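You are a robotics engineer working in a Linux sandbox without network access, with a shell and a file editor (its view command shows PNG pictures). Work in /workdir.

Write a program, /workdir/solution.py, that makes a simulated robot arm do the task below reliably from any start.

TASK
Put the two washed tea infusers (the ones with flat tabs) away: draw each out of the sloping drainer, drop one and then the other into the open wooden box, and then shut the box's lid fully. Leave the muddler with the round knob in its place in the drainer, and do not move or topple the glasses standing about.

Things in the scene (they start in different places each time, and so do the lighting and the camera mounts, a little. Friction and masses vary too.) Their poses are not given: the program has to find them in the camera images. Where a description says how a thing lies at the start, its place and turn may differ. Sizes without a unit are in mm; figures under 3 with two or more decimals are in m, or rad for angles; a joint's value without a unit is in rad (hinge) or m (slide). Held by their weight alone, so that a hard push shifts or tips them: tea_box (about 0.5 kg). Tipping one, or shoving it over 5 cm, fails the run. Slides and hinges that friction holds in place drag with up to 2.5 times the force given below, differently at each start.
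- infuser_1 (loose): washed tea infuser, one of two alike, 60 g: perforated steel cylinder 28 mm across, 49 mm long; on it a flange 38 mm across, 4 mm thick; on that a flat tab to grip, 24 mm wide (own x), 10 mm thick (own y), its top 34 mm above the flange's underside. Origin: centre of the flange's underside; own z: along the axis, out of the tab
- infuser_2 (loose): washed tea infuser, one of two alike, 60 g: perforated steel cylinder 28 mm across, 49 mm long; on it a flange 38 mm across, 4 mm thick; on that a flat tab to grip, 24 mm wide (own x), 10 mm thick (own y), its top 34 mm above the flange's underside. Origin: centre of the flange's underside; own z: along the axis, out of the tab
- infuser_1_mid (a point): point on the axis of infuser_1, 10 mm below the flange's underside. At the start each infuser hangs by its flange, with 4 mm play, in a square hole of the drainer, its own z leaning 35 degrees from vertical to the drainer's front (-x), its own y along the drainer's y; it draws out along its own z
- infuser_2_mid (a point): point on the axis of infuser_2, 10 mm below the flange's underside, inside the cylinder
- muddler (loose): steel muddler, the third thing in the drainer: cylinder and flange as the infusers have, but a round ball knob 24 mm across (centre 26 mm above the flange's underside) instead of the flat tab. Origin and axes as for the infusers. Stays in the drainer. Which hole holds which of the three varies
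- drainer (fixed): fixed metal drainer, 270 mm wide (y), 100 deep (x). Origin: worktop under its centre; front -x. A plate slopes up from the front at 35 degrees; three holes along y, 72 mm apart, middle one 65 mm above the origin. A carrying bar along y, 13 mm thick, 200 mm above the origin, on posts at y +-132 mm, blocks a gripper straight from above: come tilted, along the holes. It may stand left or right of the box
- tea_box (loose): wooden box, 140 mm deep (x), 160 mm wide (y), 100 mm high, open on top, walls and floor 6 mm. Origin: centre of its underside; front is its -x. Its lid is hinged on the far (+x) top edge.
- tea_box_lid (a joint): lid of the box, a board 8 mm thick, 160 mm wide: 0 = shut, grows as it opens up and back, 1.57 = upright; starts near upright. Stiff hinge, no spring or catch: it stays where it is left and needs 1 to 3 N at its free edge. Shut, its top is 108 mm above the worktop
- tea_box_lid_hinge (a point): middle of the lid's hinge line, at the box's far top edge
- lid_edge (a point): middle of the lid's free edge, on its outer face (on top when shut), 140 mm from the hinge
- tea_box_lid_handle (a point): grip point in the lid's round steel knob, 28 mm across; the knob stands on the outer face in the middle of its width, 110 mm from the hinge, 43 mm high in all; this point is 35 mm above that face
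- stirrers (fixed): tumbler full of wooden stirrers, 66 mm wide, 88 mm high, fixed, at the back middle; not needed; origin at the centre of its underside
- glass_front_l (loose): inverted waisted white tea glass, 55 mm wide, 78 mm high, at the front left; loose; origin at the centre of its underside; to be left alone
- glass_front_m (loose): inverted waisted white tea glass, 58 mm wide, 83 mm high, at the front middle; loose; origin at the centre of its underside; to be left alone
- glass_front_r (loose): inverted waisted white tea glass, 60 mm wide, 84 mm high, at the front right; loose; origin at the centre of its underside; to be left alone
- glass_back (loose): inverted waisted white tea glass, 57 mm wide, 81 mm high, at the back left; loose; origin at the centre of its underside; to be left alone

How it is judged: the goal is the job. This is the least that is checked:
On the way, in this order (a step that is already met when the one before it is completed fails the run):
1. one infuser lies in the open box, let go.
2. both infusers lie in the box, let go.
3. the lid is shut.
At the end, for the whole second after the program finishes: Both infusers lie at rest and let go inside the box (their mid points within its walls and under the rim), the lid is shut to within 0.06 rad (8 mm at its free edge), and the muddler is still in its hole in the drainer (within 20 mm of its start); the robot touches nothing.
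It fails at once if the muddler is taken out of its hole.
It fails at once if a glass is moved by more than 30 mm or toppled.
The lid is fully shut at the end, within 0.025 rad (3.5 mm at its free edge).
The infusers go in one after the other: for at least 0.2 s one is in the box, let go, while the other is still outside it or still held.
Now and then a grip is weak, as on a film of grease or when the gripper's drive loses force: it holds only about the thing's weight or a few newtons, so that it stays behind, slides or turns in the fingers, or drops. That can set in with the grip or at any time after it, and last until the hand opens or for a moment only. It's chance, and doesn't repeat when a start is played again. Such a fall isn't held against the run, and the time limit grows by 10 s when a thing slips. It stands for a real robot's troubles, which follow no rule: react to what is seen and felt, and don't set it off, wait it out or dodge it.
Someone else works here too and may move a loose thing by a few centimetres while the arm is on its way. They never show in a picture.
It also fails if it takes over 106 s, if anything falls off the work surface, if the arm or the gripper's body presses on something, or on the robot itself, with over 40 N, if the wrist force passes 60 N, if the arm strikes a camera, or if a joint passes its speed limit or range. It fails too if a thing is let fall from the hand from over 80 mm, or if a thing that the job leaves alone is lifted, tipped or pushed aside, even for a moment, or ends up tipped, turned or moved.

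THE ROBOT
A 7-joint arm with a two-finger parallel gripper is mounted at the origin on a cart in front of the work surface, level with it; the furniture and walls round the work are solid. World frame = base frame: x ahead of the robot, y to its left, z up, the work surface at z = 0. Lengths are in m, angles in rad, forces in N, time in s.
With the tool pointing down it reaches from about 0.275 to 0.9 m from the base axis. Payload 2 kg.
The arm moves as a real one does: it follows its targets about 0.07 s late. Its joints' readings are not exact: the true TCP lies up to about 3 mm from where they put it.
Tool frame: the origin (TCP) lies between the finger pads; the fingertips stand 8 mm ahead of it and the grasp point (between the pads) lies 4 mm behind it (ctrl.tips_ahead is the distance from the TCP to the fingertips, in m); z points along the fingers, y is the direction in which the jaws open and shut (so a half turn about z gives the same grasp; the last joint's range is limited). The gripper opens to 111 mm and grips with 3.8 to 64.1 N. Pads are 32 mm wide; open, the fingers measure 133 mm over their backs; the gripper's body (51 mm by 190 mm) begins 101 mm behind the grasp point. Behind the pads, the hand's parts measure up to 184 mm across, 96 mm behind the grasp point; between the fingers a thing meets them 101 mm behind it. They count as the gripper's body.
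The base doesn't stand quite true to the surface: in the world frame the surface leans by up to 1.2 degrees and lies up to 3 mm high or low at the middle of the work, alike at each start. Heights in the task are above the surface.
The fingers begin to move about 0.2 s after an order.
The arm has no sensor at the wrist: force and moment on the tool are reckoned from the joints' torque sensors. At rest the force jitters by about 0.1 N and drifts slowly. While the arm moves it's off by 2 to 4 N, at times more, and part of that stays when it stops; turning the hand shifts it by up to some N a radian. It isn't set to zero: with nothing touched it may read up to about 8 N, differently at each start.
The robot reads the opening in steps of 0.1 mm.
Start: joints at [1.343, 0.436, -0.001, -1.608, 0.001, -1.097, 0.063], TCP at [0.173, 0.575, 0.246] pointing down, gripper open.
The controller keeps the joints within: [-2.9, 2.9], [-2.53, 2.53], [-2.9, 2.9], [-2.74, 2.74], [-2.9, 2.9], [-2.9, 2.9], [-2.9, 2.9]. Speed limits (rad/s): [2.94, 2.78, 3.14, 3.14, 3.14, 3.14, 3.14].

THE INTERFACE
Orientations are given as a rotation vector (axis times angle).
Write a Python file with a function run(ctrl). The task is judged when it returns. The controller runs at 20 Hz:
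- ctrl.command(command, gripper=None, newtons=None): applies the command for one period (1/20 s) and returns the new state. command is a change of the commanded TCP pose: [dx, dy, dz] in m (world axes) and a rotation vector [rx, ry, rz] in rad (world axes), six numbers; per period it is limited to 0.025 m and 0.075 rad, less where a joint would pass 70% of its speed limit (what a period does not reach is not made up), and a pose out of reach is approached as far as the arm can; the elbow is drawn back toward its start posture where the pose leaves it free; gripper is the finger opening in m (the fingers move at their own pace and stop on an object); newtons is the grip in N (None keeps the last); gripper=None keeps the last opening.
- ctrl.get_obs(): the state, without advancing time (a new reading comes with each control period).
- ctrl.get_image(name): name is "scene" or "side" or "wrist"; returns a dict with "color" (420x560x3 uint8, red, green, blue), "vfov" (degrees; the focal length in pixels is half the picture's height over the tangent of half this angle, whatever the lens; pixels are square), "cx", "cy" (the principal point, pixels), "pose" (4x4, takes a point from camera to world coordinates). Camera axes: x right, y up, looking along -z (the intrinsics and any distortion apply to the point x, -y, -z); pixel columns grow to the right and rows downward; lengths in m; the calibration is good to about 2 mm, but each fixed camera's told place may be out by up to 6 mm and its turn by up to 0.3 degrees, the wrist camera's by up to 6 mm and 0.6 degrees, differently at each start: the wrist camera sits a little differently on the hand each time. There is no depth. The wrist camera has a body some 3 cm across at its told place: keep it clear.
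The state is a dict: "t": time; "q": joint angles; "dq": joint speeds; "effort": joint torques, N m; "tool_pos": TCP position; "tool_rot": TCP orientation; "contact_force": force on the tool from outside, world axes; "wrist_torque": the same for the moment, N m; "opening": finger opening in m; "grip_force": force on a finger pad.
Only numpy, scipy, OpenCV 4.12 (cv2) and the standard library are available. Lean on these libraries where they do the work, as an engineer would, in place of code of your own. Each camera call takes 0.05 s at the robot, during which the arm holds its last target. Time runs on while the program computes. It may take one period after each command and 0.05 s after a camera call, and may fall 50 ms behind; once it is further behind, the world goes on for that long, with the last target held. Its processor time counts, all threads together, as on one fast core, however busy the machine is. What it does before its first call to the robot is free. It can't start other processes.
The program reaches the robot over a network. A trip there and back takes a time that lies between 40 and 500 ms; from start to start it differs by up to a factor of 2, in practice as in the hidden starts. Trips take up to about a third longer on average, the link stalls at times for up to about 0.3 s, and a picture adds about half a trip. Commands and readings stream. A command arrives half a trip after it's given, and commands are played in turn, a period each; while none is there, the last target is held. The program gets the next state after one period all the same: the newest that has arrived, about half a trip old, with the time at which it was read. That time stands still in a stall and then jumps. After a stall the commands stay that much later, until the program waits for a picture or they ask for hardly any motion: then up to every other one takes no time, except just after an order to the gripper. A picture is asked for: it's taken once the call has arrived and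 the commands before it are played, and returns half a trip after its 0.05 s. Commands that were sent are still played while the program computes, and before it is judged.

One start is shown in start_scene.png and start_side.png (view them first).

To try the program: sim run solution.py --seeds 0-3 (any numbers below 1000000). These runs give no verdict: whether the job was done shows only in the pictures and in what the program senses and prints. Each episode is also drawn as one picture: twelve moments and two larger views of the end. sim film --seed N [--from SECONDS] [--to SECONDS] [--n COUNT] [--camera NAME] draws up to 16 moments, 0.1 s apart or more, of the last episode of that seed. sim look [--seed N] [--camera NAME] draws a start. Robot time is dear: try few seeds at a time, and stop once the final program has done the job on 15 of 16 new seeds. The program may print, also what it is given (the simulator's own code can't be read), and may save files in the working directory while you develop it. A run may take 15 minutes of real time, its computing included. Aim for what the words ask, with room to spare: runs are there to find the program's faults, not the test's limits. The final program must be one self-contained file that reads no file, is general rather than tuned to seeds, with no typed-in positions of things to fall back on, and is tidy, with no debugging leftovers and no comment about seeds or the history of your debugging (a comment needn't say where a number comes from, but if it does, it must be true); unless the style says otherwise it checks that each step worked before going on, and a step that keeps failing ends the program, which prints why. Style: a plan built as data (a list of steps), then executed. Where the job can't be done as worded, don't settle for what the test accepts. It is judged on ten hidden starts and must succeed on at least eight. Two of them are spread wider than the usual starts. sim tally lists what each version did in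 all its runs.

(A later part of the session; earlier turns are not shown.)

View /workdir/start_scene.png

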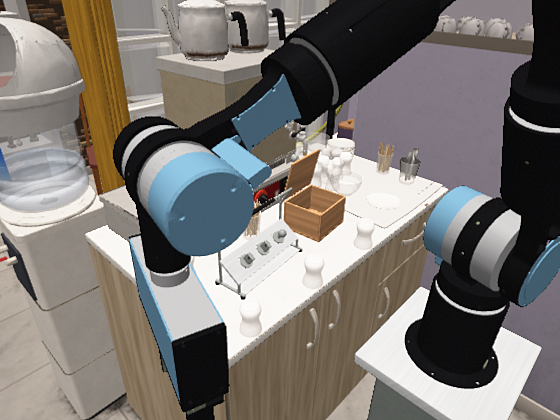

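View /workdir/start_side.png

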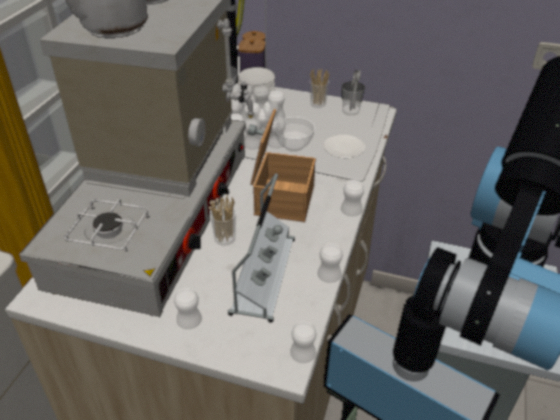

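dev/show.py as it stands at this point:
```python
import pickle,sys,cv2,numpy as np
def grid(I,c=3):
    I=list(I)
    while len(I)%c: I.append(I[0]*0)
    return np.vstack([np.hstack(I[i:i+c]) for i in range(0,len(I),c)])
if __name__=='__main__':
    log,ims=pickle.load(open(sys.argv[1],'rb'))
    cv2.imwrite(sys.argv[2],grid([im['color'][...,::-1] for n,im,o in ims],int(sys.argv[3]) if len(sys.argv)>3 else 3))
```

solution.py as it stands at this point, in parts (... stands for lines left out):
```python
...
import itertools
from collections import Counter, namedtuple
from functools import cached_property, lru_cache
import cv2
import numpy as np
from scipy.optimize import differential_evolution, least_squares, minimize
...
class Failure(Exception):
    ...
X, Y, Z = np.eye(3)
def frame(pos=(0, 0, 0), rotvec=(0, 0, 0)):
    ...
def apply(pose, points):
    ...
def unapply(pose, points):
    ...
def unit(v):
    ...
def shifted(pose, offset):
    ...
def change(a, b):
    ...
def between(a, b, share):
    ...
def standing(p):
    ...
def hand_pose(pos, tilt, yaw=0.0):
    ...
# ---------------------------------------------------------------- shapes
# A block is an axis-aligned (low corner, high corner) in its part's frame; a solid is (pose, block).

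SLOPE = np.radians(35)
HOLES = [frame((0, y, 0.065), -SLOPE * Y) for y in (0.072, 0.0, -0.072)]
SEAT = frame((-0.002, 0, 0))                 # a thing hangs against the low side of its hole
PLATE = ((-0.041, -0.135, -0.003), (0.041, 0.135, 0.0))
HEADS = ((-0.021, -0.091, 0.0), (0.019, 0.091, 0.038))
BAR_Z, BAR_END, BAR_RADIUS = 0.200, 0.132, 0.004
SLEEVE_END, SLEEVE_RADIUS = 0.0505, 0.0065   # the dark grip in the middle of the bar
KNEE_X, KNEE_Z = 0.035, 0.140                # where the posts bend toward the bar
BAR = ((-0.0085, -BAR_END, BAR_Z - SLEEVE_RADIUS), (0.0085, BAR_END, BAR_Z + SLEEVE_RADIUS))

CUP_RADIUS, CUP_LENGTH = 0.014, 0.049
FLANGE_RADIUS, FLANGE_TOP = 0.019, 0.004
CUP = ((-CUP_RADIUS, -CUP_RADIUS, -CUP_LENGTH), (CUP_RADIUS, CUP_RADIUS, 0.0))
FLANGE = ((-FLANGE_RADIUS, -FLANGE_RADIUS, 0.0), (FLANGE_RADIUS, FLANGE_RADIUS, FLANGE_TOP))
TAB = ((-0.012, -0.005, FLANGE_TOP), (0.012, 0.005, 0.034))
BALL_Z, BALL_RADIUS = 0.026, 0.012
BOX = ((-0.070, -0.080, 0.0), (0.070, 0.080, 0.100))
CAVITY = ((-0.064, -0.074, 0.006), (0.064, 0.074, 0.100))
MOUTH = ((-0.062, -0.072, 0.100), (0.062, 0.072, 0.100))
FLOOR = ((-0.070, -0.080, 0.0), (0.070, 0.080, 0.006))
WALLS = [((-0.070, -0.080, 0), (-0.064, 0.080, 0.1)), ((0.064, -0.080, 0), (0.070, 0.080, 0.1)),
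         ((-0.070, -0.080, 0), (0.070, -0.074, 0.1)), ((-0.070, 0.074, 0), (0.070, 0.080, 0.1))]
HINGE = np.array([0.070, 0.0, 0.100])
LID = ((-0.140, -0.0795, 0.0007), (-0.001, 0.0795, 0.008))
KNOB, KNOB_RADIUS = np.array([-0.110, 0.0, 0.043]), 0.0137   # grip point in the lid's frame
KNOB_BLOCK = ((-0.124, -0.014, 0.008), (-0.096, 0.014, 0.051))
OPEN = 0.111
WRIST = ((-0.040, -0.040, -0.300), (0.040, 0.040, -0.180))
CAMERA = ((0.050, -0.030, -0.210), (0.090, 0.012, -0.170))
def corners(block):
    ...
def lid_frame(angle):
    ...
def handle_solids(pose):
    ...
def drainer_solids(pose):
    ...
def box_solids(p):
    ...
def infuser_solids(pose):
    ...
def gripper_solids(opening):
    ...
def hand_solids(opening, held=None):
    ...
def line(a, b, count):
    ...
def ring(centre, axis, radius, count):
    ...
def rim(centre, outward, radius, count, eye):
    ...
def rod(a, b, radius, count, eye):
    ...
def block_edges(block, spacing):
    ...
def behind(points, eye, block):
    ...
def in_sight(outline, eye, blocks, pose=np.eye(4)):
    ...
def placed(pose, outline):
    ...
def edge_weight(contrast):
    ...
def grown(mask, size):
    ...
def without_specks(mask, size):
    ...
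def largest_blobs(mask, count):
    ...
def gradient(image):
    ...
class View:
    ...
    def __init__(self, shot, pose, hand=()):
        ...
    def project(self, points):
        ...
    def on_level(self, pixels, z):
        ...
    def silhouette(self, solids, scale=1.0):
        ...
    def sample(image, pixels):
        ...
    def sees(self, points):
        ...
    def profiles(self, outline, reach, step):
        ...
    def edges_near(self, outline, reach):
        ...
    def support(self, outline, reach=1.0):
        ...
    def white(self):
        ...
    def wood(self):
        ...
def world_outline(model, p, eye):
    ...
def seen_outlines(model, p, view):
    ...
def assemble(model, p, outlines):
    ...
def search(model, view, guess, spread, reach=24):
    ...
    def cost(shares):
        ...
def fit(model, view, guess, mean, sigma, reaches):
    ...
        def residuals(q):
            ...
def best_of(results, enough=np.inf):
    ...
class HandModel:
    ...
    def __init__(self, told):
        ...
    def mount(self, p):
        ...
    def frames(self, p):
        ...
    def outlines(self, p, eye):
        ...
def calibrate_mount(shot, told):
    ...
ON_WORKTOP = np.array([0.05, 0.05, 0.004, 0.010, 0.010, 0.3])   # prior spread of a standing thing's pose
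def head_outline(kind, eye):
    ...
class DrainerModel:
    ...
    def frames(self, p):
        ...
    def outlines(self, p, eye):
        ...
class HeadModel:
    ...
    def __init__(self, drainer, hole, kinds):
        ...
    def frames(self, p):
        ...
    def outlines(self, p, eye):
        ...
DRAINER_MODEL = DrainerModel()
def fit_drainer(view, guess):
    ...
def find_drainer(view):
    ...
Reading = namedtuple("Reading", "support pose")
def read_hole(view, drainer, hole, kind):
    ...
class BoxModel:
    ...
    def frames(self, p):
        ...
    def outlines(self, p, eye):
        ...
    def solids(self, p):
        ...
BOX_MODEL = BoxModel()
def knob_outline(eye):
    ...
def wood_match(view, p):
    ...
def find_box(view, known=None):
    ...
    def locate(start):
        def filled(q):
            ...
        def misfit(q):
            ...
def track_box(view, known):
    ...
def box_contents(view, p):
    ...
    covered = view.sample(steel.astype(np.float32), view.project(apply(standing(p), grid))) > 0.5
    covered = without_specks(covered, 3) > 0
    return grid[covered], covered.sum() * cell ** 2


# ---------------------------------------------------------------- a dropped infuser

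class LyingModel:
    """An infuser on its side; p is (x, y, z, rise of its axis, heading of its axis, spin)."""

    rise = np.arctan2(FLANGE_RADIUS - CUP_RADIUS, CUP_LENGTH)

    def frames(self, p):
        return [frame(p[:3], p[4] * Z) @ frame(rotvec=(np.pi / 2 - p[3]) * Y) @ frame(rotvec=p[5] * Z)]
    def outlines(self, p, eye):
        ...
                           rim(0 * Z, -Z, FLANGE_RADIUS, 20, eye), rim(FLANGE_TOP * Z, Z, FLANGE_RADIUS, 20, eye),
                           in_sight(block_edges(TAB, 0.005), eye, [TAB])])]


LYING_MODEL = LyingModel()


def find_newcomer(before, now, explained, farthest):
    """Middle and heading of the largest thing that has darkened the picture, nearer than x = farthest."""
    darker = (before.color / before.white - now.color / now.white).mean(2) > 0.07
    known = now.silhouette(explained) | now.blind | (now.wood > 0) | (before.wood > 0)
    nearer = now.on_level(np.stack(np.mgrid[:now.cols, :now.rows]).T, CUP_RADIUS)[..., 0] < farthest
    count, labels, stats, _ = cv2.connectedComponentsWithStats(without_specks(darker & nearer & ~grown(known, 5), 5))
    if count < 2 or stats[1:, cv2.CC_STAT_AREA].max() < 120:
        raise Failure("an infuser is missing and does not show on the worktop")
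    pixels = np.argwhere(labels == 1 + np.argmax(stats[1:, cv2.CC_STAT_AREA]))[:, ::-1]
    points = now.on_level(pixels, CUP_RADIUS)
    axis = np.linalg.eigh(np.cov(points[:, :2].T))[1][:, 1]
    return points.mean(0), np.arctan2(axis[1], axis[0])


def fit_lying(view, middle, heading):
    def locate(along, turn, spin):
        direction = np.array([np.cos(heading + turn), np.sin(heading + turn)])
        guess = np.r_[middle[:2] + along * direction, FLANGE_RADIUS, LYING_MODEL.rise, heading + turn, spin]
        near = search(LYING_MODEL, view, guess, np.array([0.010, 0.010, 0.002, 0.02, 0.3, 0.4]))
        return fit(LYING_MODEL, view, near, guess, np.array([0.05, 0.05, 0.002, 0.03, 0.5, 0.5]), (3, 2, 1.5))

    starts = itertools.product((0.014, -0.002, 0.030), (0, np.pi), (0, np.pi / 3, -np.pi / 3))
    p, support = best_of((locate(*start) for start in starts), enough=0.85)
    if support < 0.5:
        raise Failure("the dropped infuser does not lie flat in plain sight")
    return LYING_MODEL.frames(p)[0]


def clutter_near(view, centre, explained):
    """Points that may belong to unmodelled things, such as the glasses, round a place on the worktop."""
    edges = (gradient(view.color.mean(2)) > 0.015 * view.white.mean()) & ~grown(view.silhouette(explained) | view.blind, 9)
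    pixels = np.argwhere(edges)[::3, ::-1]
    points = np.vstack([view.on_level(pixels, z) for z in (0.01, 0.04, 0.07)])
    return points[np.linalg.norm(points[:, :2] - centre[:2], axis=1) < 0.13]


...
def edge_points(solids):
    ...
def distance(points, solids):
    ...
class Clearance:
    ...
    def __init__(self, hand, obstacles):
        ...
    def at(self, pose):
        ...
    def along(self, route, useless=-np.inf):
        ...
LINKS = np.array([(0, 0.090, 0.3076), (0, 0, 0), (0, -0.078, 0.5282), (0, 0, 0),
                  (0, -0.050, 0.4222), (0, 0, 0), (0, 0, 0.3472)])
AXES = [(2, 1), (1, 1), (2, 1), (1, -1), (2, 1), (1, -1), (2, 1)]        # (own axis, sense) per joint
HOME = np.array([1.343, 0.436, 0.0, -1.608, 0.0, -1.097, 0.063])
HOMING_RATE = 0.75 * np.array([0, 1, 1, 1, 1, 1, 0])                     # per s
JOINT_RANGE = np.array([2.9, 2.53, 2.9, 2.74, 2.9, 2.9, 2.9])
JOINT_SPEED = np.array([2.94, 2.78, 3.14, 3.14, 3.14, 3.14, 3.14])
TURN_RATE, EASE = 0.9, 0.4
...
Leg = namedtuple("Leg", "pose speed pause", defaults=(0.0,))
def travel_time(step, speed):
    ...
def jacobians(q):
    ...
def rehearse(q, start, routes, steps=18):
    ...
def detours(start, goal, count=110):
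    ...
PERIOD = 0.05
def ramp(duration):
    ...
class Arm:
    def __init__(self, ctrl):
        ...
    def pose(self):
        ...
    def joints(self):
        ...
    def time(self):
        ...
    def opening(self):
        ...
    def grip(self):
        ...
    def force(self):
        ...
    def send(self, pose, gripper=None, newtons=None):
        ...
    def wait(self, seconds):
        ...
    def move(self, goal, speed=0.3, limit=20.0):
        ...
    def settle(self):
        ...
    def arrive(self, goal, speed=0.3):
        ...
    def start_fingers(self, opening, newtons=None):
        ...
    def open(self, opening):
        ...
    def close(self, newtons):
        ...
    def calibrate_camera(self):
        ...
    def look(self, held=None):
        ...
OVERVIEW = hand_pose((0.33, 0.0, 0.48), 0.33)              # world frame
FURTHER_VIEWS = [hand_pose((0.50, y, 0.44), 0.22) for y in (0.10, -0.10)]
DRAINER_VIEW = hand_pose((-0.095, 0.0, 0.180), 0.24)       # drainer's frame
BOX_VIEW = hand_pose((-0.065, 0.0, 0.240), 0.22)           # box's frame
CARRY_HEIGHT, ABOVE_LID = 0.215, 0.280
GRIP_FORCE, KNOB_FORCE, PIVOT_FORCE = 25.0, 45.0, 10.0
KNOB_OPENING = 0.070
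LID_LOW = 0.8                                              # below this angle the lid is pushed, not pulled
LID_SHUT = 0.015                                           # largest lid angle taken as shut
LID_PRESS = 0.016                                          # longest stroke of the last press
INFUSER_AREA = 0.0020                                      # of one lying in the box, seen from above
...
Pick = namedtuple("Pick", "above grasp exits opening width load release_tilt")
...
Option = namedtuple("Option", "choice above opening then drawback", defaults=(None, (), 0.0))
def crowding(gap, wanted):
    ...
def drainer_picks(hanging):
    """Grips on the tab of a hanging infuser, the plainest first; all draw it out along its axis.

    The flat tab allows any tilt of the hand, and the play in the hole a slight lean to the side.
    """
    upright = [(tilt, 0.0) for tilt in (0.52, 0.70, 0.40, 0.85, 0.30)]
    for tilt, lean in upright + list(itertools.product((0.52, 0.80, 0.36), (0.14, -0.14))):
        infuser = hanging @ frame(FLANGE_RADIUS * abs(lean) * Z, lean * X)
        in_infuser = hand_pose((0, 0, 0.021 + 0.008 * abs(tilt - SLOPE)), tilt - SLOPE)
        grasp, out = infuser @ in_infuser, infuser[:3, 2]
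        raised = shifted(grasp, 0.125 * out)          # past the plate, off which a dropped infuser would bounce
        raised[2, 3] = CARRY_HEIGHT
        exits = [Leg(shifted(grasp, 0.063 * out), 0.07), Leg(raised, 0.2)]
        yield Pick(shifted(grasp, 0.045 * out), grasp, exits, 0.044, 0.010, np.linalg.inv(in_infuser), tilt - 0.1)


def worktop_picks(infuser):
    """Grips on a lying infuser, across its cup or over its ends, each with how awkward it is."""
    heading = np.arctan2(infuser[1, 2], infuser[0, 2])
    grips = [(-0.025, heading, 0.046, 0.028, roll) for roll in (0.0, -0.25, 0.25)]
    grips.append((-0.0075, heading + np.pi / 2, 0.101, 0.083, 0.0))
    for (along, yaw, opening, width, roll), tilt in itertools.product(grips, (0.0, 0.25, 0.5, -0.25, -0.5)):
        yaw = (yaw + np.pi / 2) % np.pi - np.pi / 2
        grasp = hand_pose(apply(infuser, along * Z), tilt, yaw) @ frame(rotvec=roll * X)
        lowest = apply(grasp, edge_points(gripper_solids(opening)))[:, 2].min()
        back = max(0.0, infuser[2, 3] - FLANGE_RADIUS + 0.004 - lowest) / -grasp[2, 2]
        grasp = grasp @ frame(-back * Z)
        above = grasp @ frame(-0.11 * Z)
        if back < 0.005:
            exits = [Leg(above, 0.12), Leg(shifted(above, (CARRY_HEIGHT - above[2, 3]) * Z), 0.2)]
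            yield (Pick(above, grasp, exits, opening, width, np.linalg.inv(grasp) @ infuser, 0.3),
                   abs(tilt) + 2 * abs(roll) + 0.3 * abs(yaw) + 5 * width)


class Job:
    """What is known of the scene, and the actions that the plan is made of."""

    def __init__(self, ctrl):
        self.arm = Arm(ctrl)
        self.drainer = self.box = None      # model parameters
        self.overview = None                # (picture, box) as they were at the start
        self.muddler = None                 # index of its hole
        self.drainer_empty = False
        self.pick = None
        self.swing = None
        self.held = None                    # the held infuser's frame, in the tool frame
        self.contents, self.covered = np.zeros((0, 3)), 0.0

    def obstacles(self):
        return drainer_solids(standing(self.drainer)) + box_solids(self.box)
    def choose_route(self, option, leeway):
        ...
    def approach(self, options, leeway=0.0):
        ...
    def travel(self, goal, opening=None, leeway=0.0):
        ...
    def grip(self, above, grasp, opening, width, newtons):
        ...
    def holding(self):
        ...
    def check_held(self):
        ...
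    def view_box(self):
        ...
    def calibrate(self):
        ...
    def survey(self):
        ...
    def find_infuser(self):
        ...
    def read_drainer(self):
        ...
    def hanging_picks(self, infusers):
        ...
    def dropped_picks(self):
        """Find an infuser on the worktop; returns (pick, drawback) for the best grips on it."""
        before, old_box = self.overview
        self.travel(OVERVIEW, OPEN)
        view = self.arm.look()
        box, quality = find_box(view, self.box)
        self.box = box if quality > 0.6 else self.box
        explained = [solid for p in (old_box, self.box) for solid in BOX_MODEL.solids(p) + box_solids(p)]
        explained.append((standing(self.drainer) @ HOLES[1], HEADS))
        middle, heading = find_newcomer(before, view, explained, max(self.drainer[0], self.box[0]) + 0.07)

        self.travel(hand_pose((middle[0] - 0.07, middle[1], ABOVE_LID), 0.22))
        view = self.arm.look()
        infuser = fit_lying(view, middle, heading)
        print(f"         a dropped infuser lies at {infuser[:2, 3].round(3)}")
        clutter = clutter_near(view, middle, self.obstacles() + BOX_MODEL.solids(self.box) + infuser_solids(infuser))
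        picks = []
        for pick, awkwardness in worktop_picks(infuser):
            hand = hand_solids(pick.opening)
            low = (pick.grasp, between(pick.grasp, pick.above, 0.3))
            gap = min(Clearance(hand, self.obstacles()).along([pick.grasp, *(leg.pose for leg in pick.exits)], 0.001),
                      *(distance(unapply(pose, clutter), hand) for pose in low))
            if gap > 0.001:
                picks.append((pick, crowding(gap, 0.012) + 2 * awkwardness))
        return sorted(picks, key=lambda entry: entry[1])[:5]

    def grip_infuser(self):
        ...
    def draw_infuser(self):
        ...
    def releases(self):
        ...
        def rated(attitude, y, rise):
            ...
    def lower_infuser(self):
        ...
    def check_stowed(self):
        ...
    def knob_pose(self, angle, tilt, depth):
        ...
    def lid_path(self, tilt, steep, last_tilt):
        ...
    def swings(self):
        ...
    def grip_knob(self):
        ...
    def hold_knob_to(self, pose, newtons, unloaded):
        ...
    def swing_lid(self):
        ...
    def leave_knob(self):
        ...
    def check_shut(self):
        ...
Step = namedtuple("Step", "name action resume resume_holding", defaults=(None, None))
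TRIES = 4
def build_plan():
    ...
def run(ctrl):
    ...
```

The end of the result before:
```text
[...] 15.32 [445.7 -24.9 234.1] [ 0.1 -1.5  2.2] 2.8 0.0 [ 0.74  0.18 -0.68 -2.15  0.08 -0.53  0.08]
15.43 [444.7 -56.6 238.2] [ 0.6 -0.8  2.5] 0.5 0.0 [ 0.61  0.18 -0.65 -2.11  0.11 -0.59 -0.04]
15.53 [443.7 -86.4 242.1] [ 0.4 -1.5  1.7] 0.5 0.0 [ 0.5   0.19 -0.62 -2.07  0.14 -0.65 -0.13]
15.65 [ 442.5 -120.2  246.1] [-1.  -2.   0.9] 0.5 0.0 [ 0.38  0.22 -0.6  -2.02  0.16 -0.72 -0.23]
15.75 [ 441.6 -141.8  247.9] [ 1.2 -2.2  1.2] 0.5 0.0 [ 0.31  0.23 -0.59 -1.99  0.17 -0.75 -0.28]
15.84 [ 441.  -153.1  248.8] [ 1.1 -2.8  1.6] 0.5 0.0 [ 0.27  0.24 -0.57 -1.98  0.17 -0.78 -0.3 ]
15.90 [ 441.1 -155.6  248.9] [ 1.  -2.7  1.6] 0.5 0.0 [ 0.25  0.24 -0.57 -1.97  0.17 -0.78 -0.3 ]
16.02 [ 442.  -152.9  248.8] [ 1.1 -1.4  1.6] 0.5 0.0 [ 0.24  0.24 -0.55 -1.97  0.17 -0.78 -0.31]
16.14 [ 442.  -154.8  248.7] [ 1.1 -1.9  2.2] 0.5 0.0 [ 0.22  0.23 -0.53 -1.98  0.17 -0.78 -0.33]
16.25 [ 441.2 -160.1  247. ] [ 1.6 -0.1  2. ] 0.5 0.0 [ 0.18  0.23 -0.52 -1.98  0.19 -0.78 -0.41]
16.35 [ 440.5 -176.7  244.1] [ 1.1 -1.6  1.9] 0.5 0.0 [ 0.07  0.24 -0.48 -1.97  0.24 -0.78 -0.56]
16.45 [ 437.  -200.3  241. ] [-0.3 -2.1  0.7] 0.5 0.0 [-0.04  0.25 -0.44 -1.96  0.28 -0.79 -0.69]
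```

```bash
cd /workdir && python3 - <<'E'
s=open('solution.py').read()
s=s.replace('''        raised = shifted(grasp, 0.125 * out)          # past the plate, off which a dropped infuser would bounce
''','''        raised = shifted(grasp, 0.085 * out)
''')
open('solution.py','w').write(s)
E
cat > dev/low.py <<'E'
_d=Job.draw_infuser;_n=[0]
def _low(job):
    _d(job);_n[0]+=1
    if _n[0]==2:
        a=job.arm;p=a.target[:3,3].copy();p[0]=job.drainer[0]-0.095
        job.travel(hand_pose(p,0.0));up=a.target
        a.move(hand_pose((p[0],p[1],0.105),0.0),0.15);a.open(0.04);a.wait(0.3);a.move(up);a.close(25)
Job.draw_infuser=_low
E
(cat solution.py dev/low.py; echo "DROP=0"; cat dev/wrap.py) > dev/trylow.py; sim run dev/trylow.py --seeds 51
```

```text
seed 51: ran (75.13 s, 10.32 s of it while the program computed)
  peaks (forces smoothed over 0.04 s; joint_speed as a share of its limit): {'wrist_N': 2.98, 'joint_speed': 0.65}
  printed:
      0.0 s  calibrate the wrist camera
      0.1 s  survey the worktop
             drainer at [0.535 0.193], box at [ 0.498 -0.203]
      4.1 s  find the first infuser
      9.2 s  grip the first infuser
     11.3 s  draw out the first infuser
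     13.4 s  carry the first infuser
     16.1 s  lower the first infuser
     21.5 s  see the first infuser in the box
             steel covers 18 cm2 of the box's floor, box at [ 0.498 -0.204]
     24.0 s  find the second infuser
     29.3 s  grip the second infuser
     31.4 s  draw out the second infuser
     40.1 s  carry the second infuser
             failed: the infuser slipped from the fingers
     42.6 s  see the second infuser in the box
             steel covers 17 cm2 of the box's floor, box at [ 0.498 -0.204]
             failed: the infuser is not in the box
     44.1 s  find the second infuser
             a dropped infuser lies at [0.503 0.197]
             failed: there is no room for the hand
     52.8 s  find the second infuser
             a dropped infuser lies at [0.504 0.199]
             failed: there is no room for the hand
     59.6 s  find the second infuser
             a dropped infuser lies at [0.504 0.199]
             failed: there is no room for the hand
     66.4 s  find the second infuser
             failed: the dropped infuser does not lie flat in plain sight
    Stopped: could not find the second infuser in 4 tries: the dropped infuser does not lie flat in plain sight
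    saved 17
seed 51 drawn, picture: /workdir/pics/film_21_51.png
1 run
```

```bash
cd /workdir && python3 dev/show.py data/r17.pkl pics/s.png 4; sim film --seed 51 --from 36.5 --to 40 --n 16 --camera side
```

View /workdir/pics/s.png

```text
picture: /workdir/pics/part_5_51.png
```

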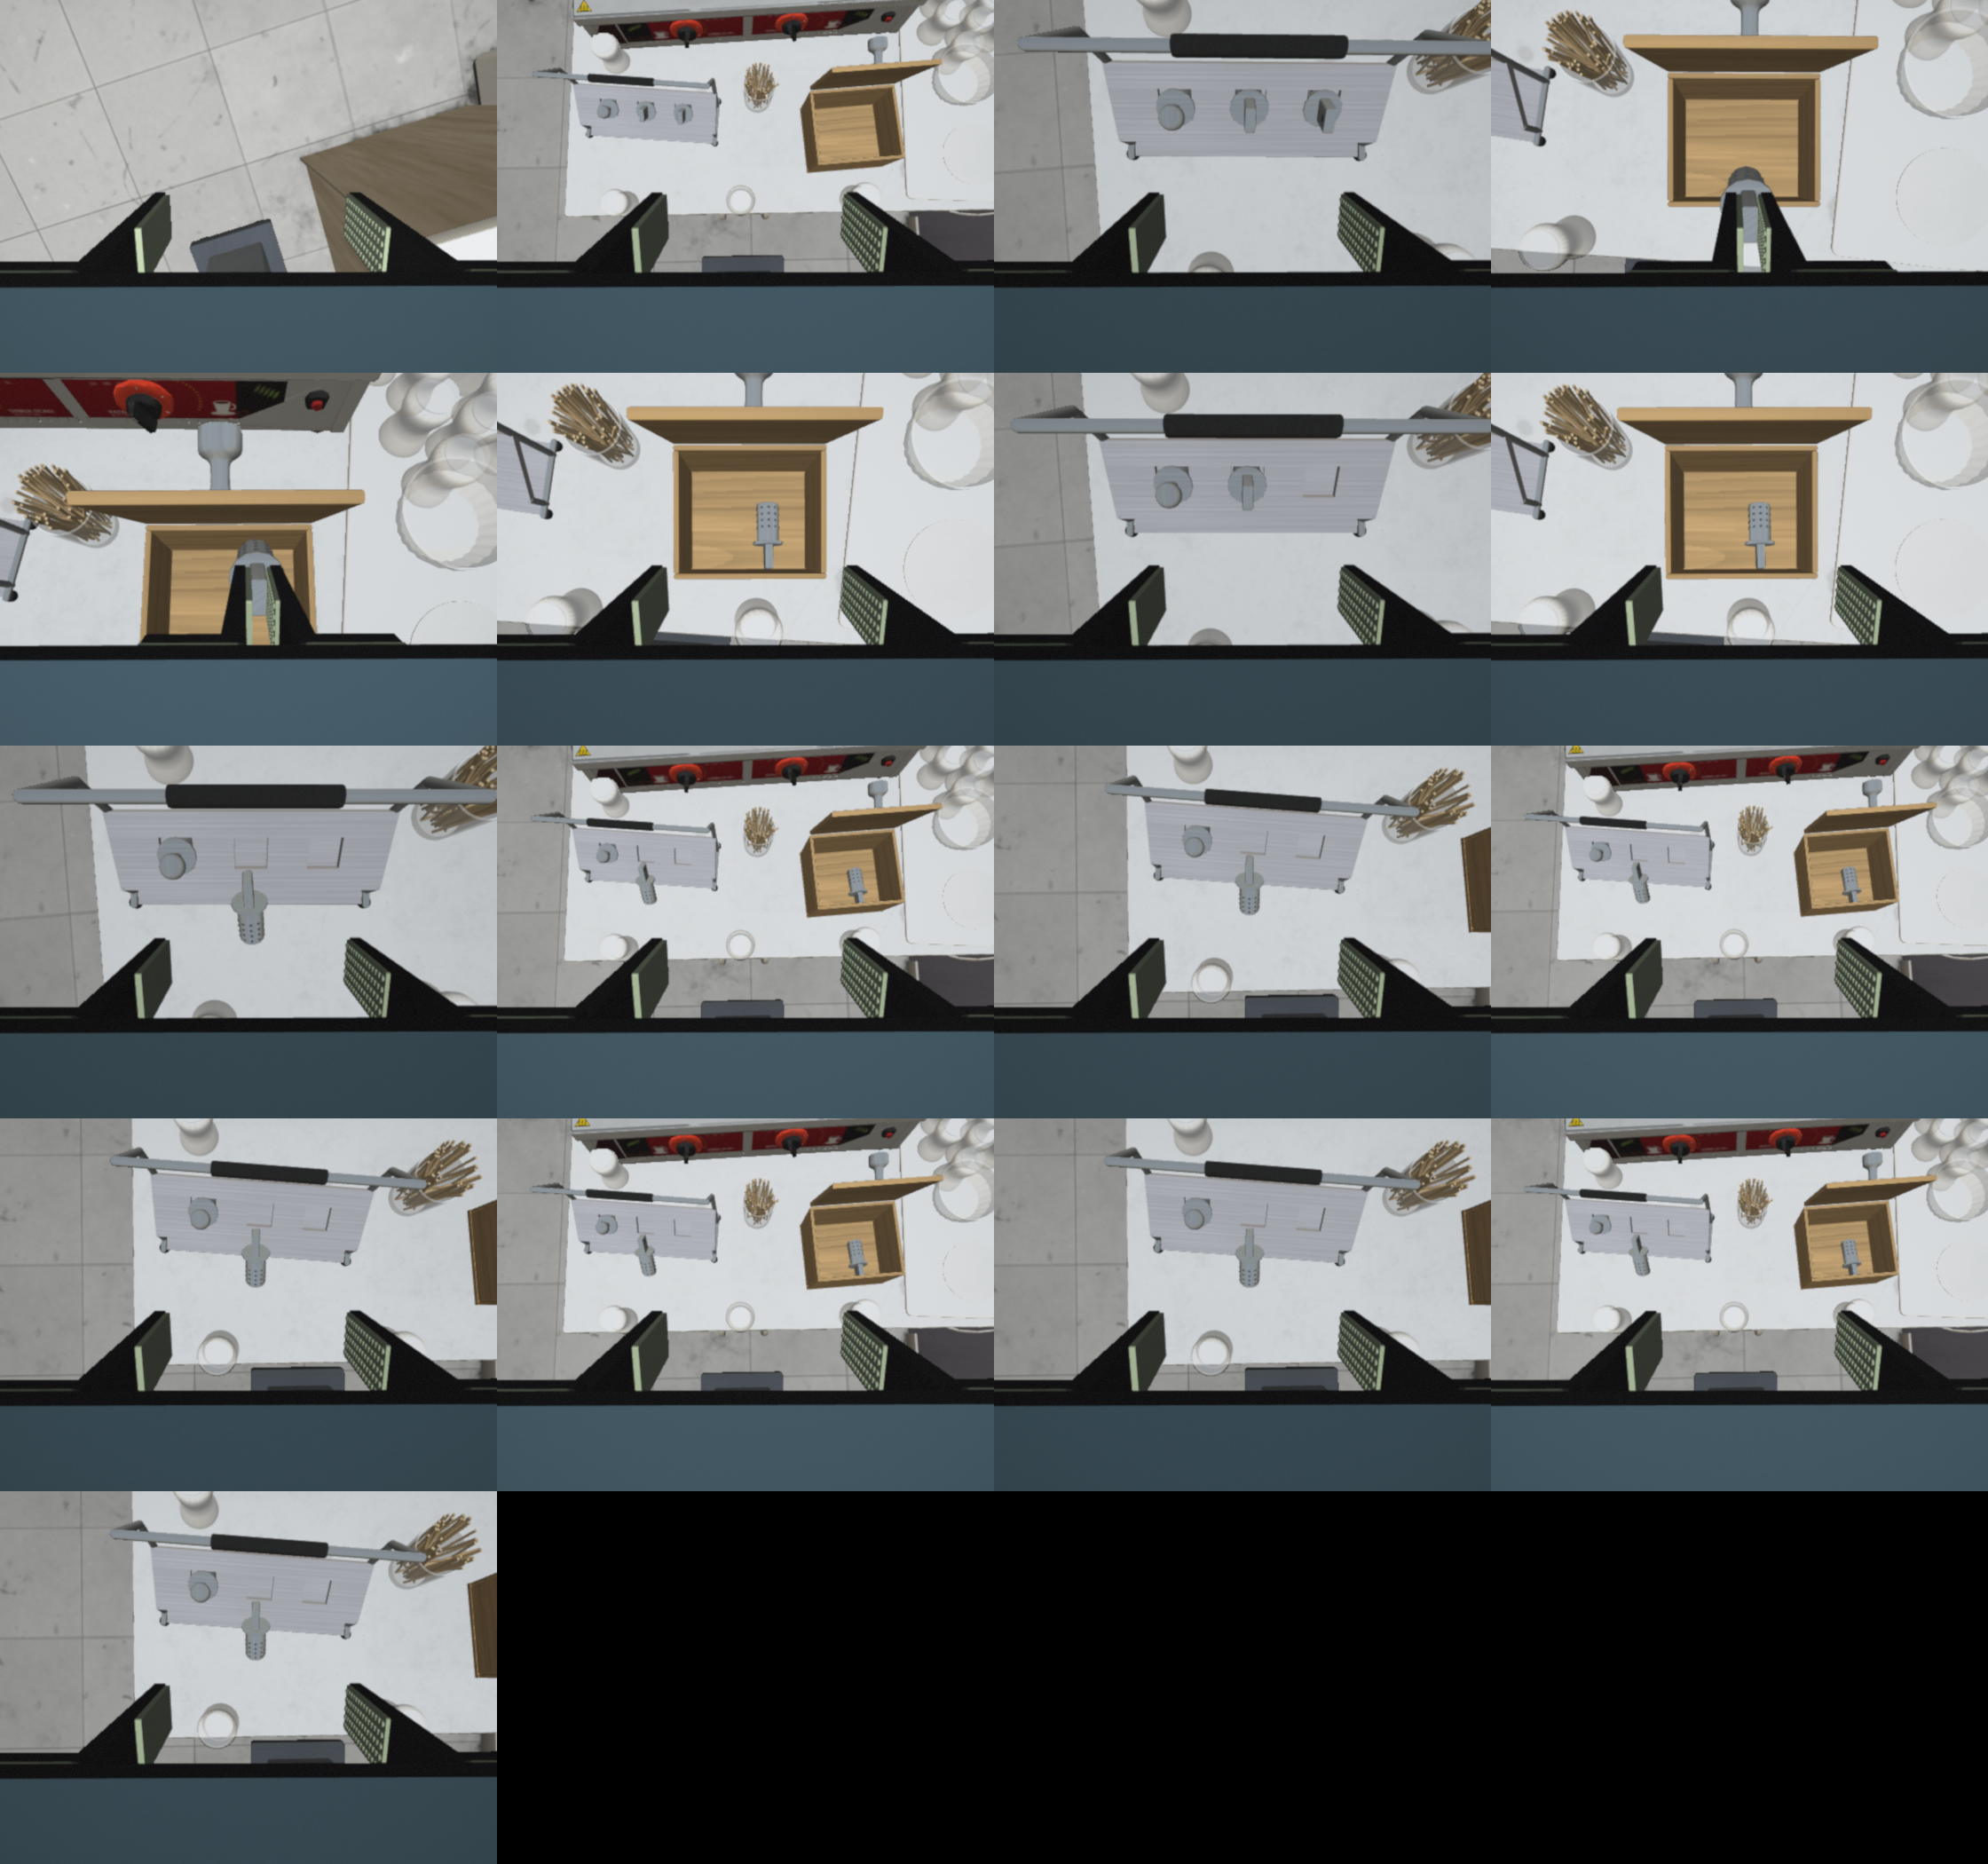

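```bash
cd /workdir && cat dev/lib.py; cat dev/t7.py | head -40; grep -l "fit_lying" dev/*.py; python3 - <<'E'
import pickle,numpy as np
for k in (5,6):
    log,ims=pickle.load(open(f'data/r{k}.pkl','rb'))
    print(k,[(i,round(o['t'],1),np.round(o['tool_pos'],2).tolist()) for i,(n,im,o) in enumerate(ims)])
E
grep -n "DROP\|drop" dev/mock.py
```

```text
import sys,pickle,time
exec(open('/workdir/solution.py').read())
from show import grid
np.set_printoptions(precision=4,suppress=True,linewidth=170)
def draw(view,outs,k=2):
    im=cv2.resize(view.color[...,::-1].astype('u1'),None,fx=k,fy=k,interpolation=cv2.INTER_CUBIC)
    for o in outs:
        for u in view.project(o[:,:3]):
            if abs(u).max()<2000: cv2.circle(im,tuple(np.round((u+.5)*k-.5).astype(int)),1,(0,0,255),-1)
    return im
def load(k):
    log,ims=pickle.load(open(f'/workdir/data/r{k}.pkl','rb'));ims=[x for x in ims if x[0]=='wrist']
    class C:
        def get_obs(s):return s.cur[2]
        def get_image(s,n):return s.cur[1]
    c=C();c.cur=ims[0];arm=Arm(c);told=np.linalg.inv(arm.pose)@ims[0][1]['pose'];arm.mount=calibrate_mount(ims[0][1],told);arm.mount_error=np.linalg.inv(told)@arm.mount
    V=[]
    for x in ims:
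        c.cur=x;V.append(arm.look(next(drainer_picks(np.eye(4))).load if .006<x[2]['opening']<.014 else None))
    return V
exec(open('dev/lib.py').read())
for k in sys.argv[1:]:
  V=load(k);t0=time.process_time();d,qd=find_drainer(V[1]);t1=time.process_time();b,q=find_box(V[1]);print(k,d,qd,b,q,t1-t0,time.process_time()-t1)
  for i,v in enumerate(V[2:],2):
    if np.linalg.norm(v.eye[:2]-d[:2])<.15 and v.eye[2]<.39:
        d,s=fit_drainer(v,d);print('  ',i,'dr',d,round(s,2),[[round(float(read_hole(v,standing(d),h,kk).support),2) for kk in('tab','ball')] for h in HOLES]);continue
    t=track_box(v,b);how='track'
    if t is None: t,q=find_box(v,b);how='find %.2f'%q
    b=t;lid=BOX_MODEL.frames(b)[1];ks=lambda l:round(float(v.support(placed(l,knob_outline(unapply(l,v.eye))),2.)),2)
    wrong=[track_box(v,b+np.r_[o,0,0,0,0,0]) for o in ([.015,0],[0,.015],[0,-.025],[-.02,.02])]
    print('  ',i,how,b,'sup %.2f wood %.2f'%(v.support(world_outline(BOX_MODEL,b,v.eye)),wood_match(v,b)),'cov %.0f'%(box_contents(v,b)[1]*1e4),'knob',ks(lid),ks(shifted(lid,.012*Y)),ks(shifted(lid,-.02*Y)),'wrong',[None if w is None else round(float(np.linalg.norm(w[:2]-b[:2]))*1e3) for w in wrong])
dev/sol_v2.py
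dev/sol_v3.py
dev/try0.py
dev/try34.py
dev/try48.py
dev/try50.py
dev/try52.py
dev/trylow.py
5 [(0, 0.4, [0.17, 0.57, 0.25]), (1, 3.6, [0.33, -0.0, 0.48]), (2, 6.9, [0.38, 0.07, 0.18]), (3, 17.0, [0.38, 0.06, 0.18]), (4, 25.7, [0.38, 0.06, 0.18]), (5, 29.6, [0.33, -0.0, 0.48]), (6, 31.4, [0.3, 0.07, 0.28]), (7, 43.5, [0.44, -0.19, 0.24]), (8, 44.8, [0.43, -0.17, 0.24]), (9, 46.4, [0.5, -0.2, 0.16]), (10, 52.2, [0.43, -0.17, 0.24]), (11, 55.8, [0.38, 0.06, 0.18]), (12, 58.1, [0.33, -0.0, 0.48]), (13, 59.8, [0.29, -0.02, 0.28]), (14, 63.3, [0.38, 0.06, 0.18]), (15, 65.4, [0.33, -0.0, 0.48]), (16, 72.0, [0.7, 0.04, 0.27]), (17, 77.9, [0.38, 0.06, 0.18]), (18, 80.0, [0.33, -0.0, 0.48]), (19, 81.7, [0.3, -0.04, 0.28]), (20, 85.2, [0.38, 0.06, 0.18]), (21, 87.5, [0.33, -0.0, 0.48]), (22, 89.2, [0.3, -0.04, 0.28])]
6 [(0, 0.4, [0.17, 0.57, 0.25]), (1, 4.2, [0.33, 0.0, 0.48]), (2, 7.7, [0.43, -0.06, 0.17]), (3, 15.2, [0.45, 0.18, 0.24]), (4, 18.5, [0.46, 0.18, 0.24]), (5, 21.2, [0.43, -0.07, 0.18]), (6, 29.1, [0.46, 0.18, 0.24]), (7, 30.8, [0.52, 0.16, 0.2]), (8, 36.1, [0.46, 0.18, 0.24]), (9, 39.0, [0.61, 0.17, 0.27]), (10, 50.4, [0.46, 0.18, 0.24])]
```

```bash
cd /workdir && cp solution.py dev/sol_v4.py && python3 - <<'E'
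s=open('solution.py').read()
a=s.index('class LyingModel:'); b=s.index('def find_newcomer')
s=s[:a]+'''class FallenModel:
    """An infuser with its cup's end on the worktop: lying, leaning on something or standing.

    p is the flange's (x, y), the worktop's height, the rise and heading of the axis, and the spin about it.
    """

    flat = np.arctan2(FLANGE_RADIUS - CUP_RADIUS, CUP_LENGTH)

    def frames(self, p):
        height = p[2] + CUP_RADIUS * abs(np.cos(p[3])) + CUP_LENGTH * np.sin(p[3])
        return [frame((p[0], p[1], height), p[4] * Z) @ frame(rotvec=(np.pi / 2 - p[3]) * Y) @ frame(rotvec=p[5] * Z)]

    def outlines(self, p, eye):
        eye = unapply(self.frames(p)[0], eye)
        cup = np.vstack([rod(-CUP_LENGTH * Z, -0.003 * Z, CUP_RADIUS, 14, eye),
                         rim(-CUP_LENGTH * Z, -Z, CUP_RADIUS, 20, eye)])
        share = cup[:, 2:3] / (cup[:, 2:3] - eye[2])
        passing = np.linalg.norm(cup[:, :2] + share * (eye[:2] - cup[:, :2]), axis=1)
        cup = cup[(eye[2] < 0) | (passing > FLANGE_RADIUS)]
        head = [rim(0 * Z, -Z, FLANGE_RADIUS, 20, eye), rim(FLANGE_TOP * Z, Z, FLANGE_RADIUS, 20, eye),
                block_edges(TAB, 0.005)]
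        return [in_sight(np.vstack([cup] + head), eye, [TAB])]


FALLEN_MODEL = FallenModel()


'''+s[b:]
a=s.index('def fit_lying'); b=s.index('def clutter_near')
s=s[:a]+'''def fit_fallen(view, middle, heading):
    """The frame of the infuser whose middle showed at about that place, its axis along that heading."""
    def locate(guess):
        near = search(FALLEN_MODEL, view, guess, np.array([0.012, 0.012, 0.002, 0.2, 0.3, 0.4]))
        return fit(FALLEN_MODEL, view, near, guess, np.array([0.05, 0.05, 0.002, 0.3, 0.5, 0.5]), (3, 2, 1.5))

    def guesses():
        for along, rise, turn in itertools.product((0.014, -0.002, 0.030), (FallenModel.flat, 0.6, 1.05, 1.5), (0, np.pi)):
            place = middle[:2] + along * np.cos(rise) * np.array([np.cos(heading + turn), np.sin(heading + turn)])
            yield np.r_[place, 0, rise, heading + turn, 0]

    rough = sorted(map(locate, guesses()), key=lambda entry: -entry[1])[:3]
    p, support = best_of(locate(np.append(p[:5], spin)) for p, _ in rough for spin in np.arange(4) * np.pi / 4)
    print(p, support, [r[1] for r in rough])
    if support < 0.6:
        raise Failure("the dropped infuser is not in plain sight")
    return FALLEN_MODEL.frames(p)[0]


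'''+s[b:]
s=s.replace('fit_lying(','fit_fallen(')
open('solution.py','w').write(s)
E
cat > dev/t11.py <<'E'
exec(open('dev/lib.py').read())
out=[]
for k,pairs in ((17,[(9,10),(11,12),(15,16)]),(5,[(5,6),(12,13),(18,19)])):
    V=load(k);d,_=find_drainer(V[1]);b0,_=find_box(V[1])
    for i,j in pairs:
        b,_=find_box(V[i],b0)
        ex=[s for p in (b0,b) for s in BOX_MODEL.solids(p)+box_solids(p)]+[(standing(d)@HOLES[1],HEADS)]
        m,h=find_newcomer(V[1],V[i],ex,max(d[0],b[0])+.07);t=time.process_time();print(k,i,m,h)
        try: P=fit_fallen(V[j],m,h)
        except Failure as e: print(e);continue
        print(P[:3,3],P[:3,2],time.process_time()-t)
        pickle.dump((P,d,b),open(f'data/fallen{k}.pkl','wb'))
        o=placed(P,np.vstack([ring(0*Z,Z,.019,40),ring(-.049*Z,Z,.014,30),block_edges(TAB,.003)]))
        im=draw(V[j],[o],4);u=(V[j].project(P[:3,3])*4).astype(int);out.append(im[u[1]-200:u[1]+200,u[0]-200:u[0]+200])
cv2.imwrite('pics/s.png',np.hstack(out))
E
python3 dev/t11.py
```

View /workdir/pics/s.png

```text
17 9 [0.4794 0.2041 0.014 ] -2.862589553218295
[ 0.4909  0.1978 -0.0004  0.8578  0.0309 -0.0303] 0.81037676 [np.float32(0.82619727), np.float32(0.80448455), np.float32(0.7999845)]
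[0.4909 0.1978 0.0458] [0.6538 0.0202 0.7564] 4.891603688
17 11 [0.4791 0.204  0.014 ] -2.872149874249262
[ 0.4902  0.1982 -0.0005  0.8825  0.0507  2.9606] 0.7508811 [np.float32(0.7820377), np.float32(0.7447355), np.float32(0.7382862)]
[0.4902 0.1982 0.0462] [0.6344 0.0322 0.7723] 4.092824286
17 15 [0.4793 0.204  0.014 ] -2.869218582196488
[ 0.4906  0.1978 -0.0003  0.8752  0.0358 -0.0403] 0.771252 [np.float32(0.7712108), np.float32(0.76778406), np.float32(0.767469)]
[0.4906 0.1978 0.0463] [0.6404 0.0229 0.7677] 3.737203719
5 5 [0.3731 0.0712 0.014 ] 2.896094527908485
[ 0.3616  0.074  -0.0004 -0.0799  2.9226 -0.6126] 0.88525045 [np.float32(0.8871873), np.float32(0.76440996), np.float32(0.7056493)]
[0.3616 0.074  0.0097] [-0.973   0.2165 -0.0798] 4.020960172999999
5 12 [ 0.3676 -0.0364  0.014 ] -2.8501833118543316
[ 0.3385 -0.0312  0.     -0.0481 -3.1791  1.5846] 0.3938364 [np.float32(0.26395926), np.float32(0.2432965), np.float32(0.22644316)]
the dropped infuser is not in plain sight
5 18 [ 0.3663 -0.0374  0.014 ] 0.8828742383185724
[ 0.3431 -0.0412 -0.      0.4744  4.6665  0.7535] 0.37941173 [np.float32(0.25925046), np.float32(0.2479844), np.float32(0.2179035)]
the dropped infuser is not in plain sight
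```

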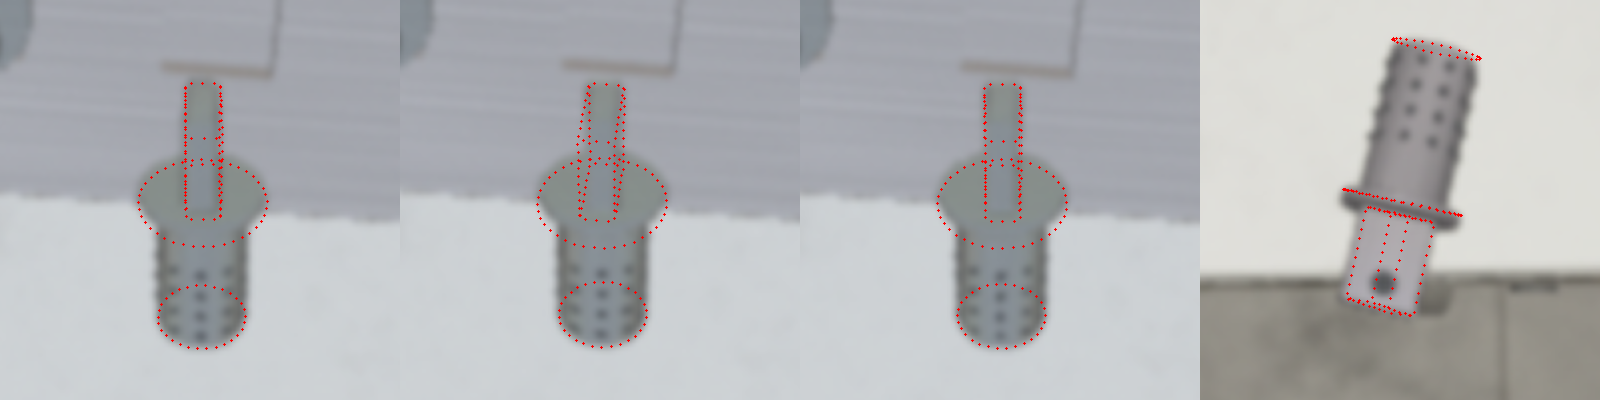

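```bash
cd /workdir && python3 - <<'E'
s=open('solution.py').read()
a=s.index('def fit_fallen'); b=s.index('def clutter_near')
s=s[:a]+'''def fit_fallen(view, middle, heading):
    """The frame of the infuser whose middle showed at about that place, its axis along that heading."""
    def locate(place, rise, heading, spin):
        rise, play = (rise, 0.2) if rise > RAISED else (FLAT, 0.01)
        guess = np.r_[place, 0, rise, heading, spin]
        near = search(FALLEN_MODEL, view, guess, np.array([0.012, 0.012, 0.002, play, 0.3, 0.4]))
        return fit(FALLEN_MODEL, view, near, guess, np.array([0.05, 0.05, 0.002, play, 0.5, 0.5]), (3, 2, 1.5))

    rough = [locate(middle[:2] + along * np.cos(rise) * np.array([np.cos(way), np.sin(way)]), rise, way, 0)
             for along in (0.005, 0.024) for rise in (FLAT, 0.6, 1.05, 1.5) for way in (heading, heading + np.pi)]
    rough.sort(key=lambda entry: -entry[1])
    p, support = best_of(locate(p[:2], p[3], p[4], spin) for p, _ in rough[:2] for spin in np.arange(4) * np.pi / 4)
    if support < 0.6:
        raise Failure("the dropped infuser is not in plain sight")
    return FALLEN_MODEL.frames(p)[0]


'''+s[b:]
s=s.replace('''    flat = np.arctan2(FLANGE_RADIUS - CUP_RADIUS, CUP_LENGTH)

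''','')
s=s.replace('''class FallenModel:''','''FLAT = np.arctan2(FLANGE_RADIUS - CUP_RADIUS, CUP_LENGTH)   # rise of the axis of one that lies flat
RAISED = 0.35                                               # any less is taken for flat


class FallenModel:''')
s=s.replace('''HEADS = ((-0.021, -0.091, 0.0), (0.019, 0.091, 0.038))
''','''HEAD = ((-0.021, -0.019, 0.0), (0.019, 0.019, 0.038))        # what stands above one hole, and above all three
HEADS = ((-0.021, -0.091, 0.0), (0.019, 0.091, 0.038))
''')
a=s.index('def worktop_picks'); b=s.index('class Job:')
s=s[:a]+'''def worktop_picks(infuser):
    """Grips on a dropped infuser, each with how awkward it is.

    One that lies flat is taken across its cup or over its ends, a raised one by its tab or its flange.
    """
    heading, rise = np.arctan2(infuser[1, 2], infuser[0, 2]), np.arcsin(infuser[2, 2])
    if rise < RAISED:
        grips = [(-0.025, heading, 0.046, 0.028, roll) for roll in (0.0, -0.25, 0.25)]
        grips.append((-0.0075, heading + np.pi / 2, 0.101, 0.083, 0.0))
    else:
        grips = [(0.002, yaw, 0.058, 0.038, 0.0) for yaw in ([heading] if rise < 1.35 else (0.0, -0.7, 0.7))]
        if abs(infuser[2, 1]) < 0.25:
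            grips.append((0.026, np.arctan2(-infuser[0, 1], infuser[1, 1]), 0.036, 0.010, 0.0))
    flange = [(infuser, FLANGE)]
    for (along, yaw, opening, width, roll), tilt in itertools.product(grips, (0.0, 0.25, 0.5, -0.25, -0.5)):
        yaw = (yaw + np.pi / 2) % np.pi - np.pi / 2
        grasp = hand_pose(apply(infuser, along * Z), tilt, yaw) @ frame(rotvec=roll * X)
        lowest = apply(grasp, edge_points(gripper_solids(opening)))[:, 2].min()
        ground = infuser[2, 3] - CUP_RADIUS * np.cos(rise) - CUP_LENGTH * np.sin(rise)
        back = max(0.0, ground + 0.004 - lowest) / -grasp[2, 2]
        grasp = grasp @ frame(-back * Z)
        above = grasp @ frame(-0.11 * Z)
        if back < 0.005 and Clearance(gripper_solids(width), flange).at(grasp) > -0.002:
            exits = [Leg(above, 0.12), Leg(shifted(above, (CARRY_HEIGHT - above[2, 3]) * Z), 0.2)]
            yield (Pick(above, grasp, exits, opening, width, np.linalg.inv(grasp) @ infuser, 0.3),
                   abs(tilt) + 2 * abs(roll) + 0.3 * abs(yaw) + 5 * width)


'''+s[b:]
s=s.replace('''        picks = []
        for pick, awkwardness in worktop_picks(infuser):''','''        obstacles = [solid for solid in self.obstacles() if solid[1] is not HEADS]
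        obstacles.append((standing(self.drainer) @ HOLES[self.muddler], HEAD))
        picks = []
        for pick, awkwardness in worktop_picks(infuser):''')
s=s.replace("Clearance(hand, self.obstacles()).along([pick.grasp, *(leg.pose for leg in pick.exits)], 0.001)","Clearance(hand, obstacles).along([pick.grasp, *(leg.pose for leg in pick.exits)], 0.001)")
s=s.replace("a dropped infuser lies at","a dropped infuser is at")
open('solution.py','w').write(s)
E
cat >> dev/t11.py <<'E'
for k,j in((17,16),(5,6)):
    V=load(k);P,d,b=pickle.load(open(f'data/fallen{k}.pkl','rb'))
    obs=drainer_solids(standing(d))+box_solids(b)
    cl=clutter_near(V[j],P[:3,3],obs+BOX_MODEL.solids(b)+infuser_solids(P))
    o2=[s for s in obs if s[1] is not HEADS]+[(standing(d)@HOLES[0],HEAD)]
    for pick,aw in worktop_picks(P):
        hand=hand_solids(pick.opening)
        print(k,pick.width,pick.grasp[:3,2],'aw %.2f gap %.1f clutter %.1f'%(aw,1e3*Clearance(hand,o2).along([pick.grasp,*(l.pose for l in pick.exits)]),1e3*distance(unapply(pick.grasp,cl),hand)))
E
python3 dev/t11.py
```

```text
17 9 [0.4794 0.2041 0.014 ] -2.862589553218295
[0.4908 0.1978 0.0459] [0.6553 0.0208 0.7551] 3.079284892
17 11 [0.4791 0.204  0.014 ] -2.872149874249262
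[0.4905 0.1978 0.0464] [0.6383 0.0216 0.7695] 2.358413303999999
17 15 [0.4793 0.204  0.014 ] -2.869218582196488
[0.4906 0.1978 0.0465] [0.64   0.022  0.7681] 2.552243914
5 5 [0.3731 0.0712 0.014 ] 2.896094527908485
[0.3608 0.0747 0.0175] [-0.9673  0.2328  0.1005] 2.785004321999999
5 12 [ 0.3676 -0.0364  0.014 ] -2.8501833118543316
the dropped infuser is not in plain sight
5 18 [ 0.3663 -0.0374  0.014 ] 0.8828742383185724
the dropped infuser is not in plain sight
17 0.038 [ 0. -0. -1.] aw 0.20 gap -3.7 clutter 78.9
17 0.038 [ 0.2473  0.0085 -0.9689] aw 0.45 gap -2.1 clutter 70.6
17 0.038 [ 0.4791  0.0165 -0.8776] aw 0.70 gap -2.5 clutter 57.0
17 0.038 [-0.2473 -0.0085 -0.9689] aw 0.45 gap -25.8 clutter 80.7
17 0.038 [-0.4791 -0.0165 -0.8776] aw 0.70 gap -10.6 clutter 79.9
17 0.01 [ 0. -0. -1.] aw 0.05 gap -10.2 clutter 96.6
17 0.01 [ 0.2474  0.0012 -0.9689] aw 0.30 gap 1.9 clutter 92.3
17 0.01 [ 0.4794  0.0023 -0.8776] aw 0.55 gap 5.3 clutter 81.5
17 0.01 [-0.2474 -0.0012 -0.9689] aw 0.30 gap -25.8 clutter 95.4
17 0.01 [-0.4794 -0.0023 -0.8776] aw 0.55 gap -3.8 clutter 94.8
5 0.028 [-0. -0. -1.] aw 0.21 gap -4.4 clutter 18.1
5 0.028 [ 0.2405 -0.0579 -0.9689] aw 0.46 gap 17.0 clutter 5.5
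5 0.028 [-0.2405  0.0579 -0.9689] aw 0.46 gap -9.5 clutter 16.7
5 0.028 [-0.4661  0.1122 -0.8776] aw 0.71 gap -36.3 clutter 19.3
5 0.028 [-0.0579 -0.2405 -0.9689] aw 0.71 gap -14.8 clutter 20.2
5 0.028 [ 0.0579  0.2405 -0.9689] aw 0.71 gap 4.1 clutter 16.3
5 0.083 [ 0. -0. -1.] aw 0.82 gap -4.4 clutter -3.8
5 0.083 [ 0.0579  0.2405 -0.9689] aw 1.07 gap -4.8 clutter -3.8
5 0.083 [ 0.1122  0.4661 -0.8776] aw 1.32 gap -4.8 clutter -5.9
5 0.083 [-0.0579 -0.2405 -0.9689] aw 1.07 gap -6.4 clutter -4.3
5 0.083 [-0.1122 -0.4661 -0.8776] aw 1.32 gap -17.9 clutter -4.6
```

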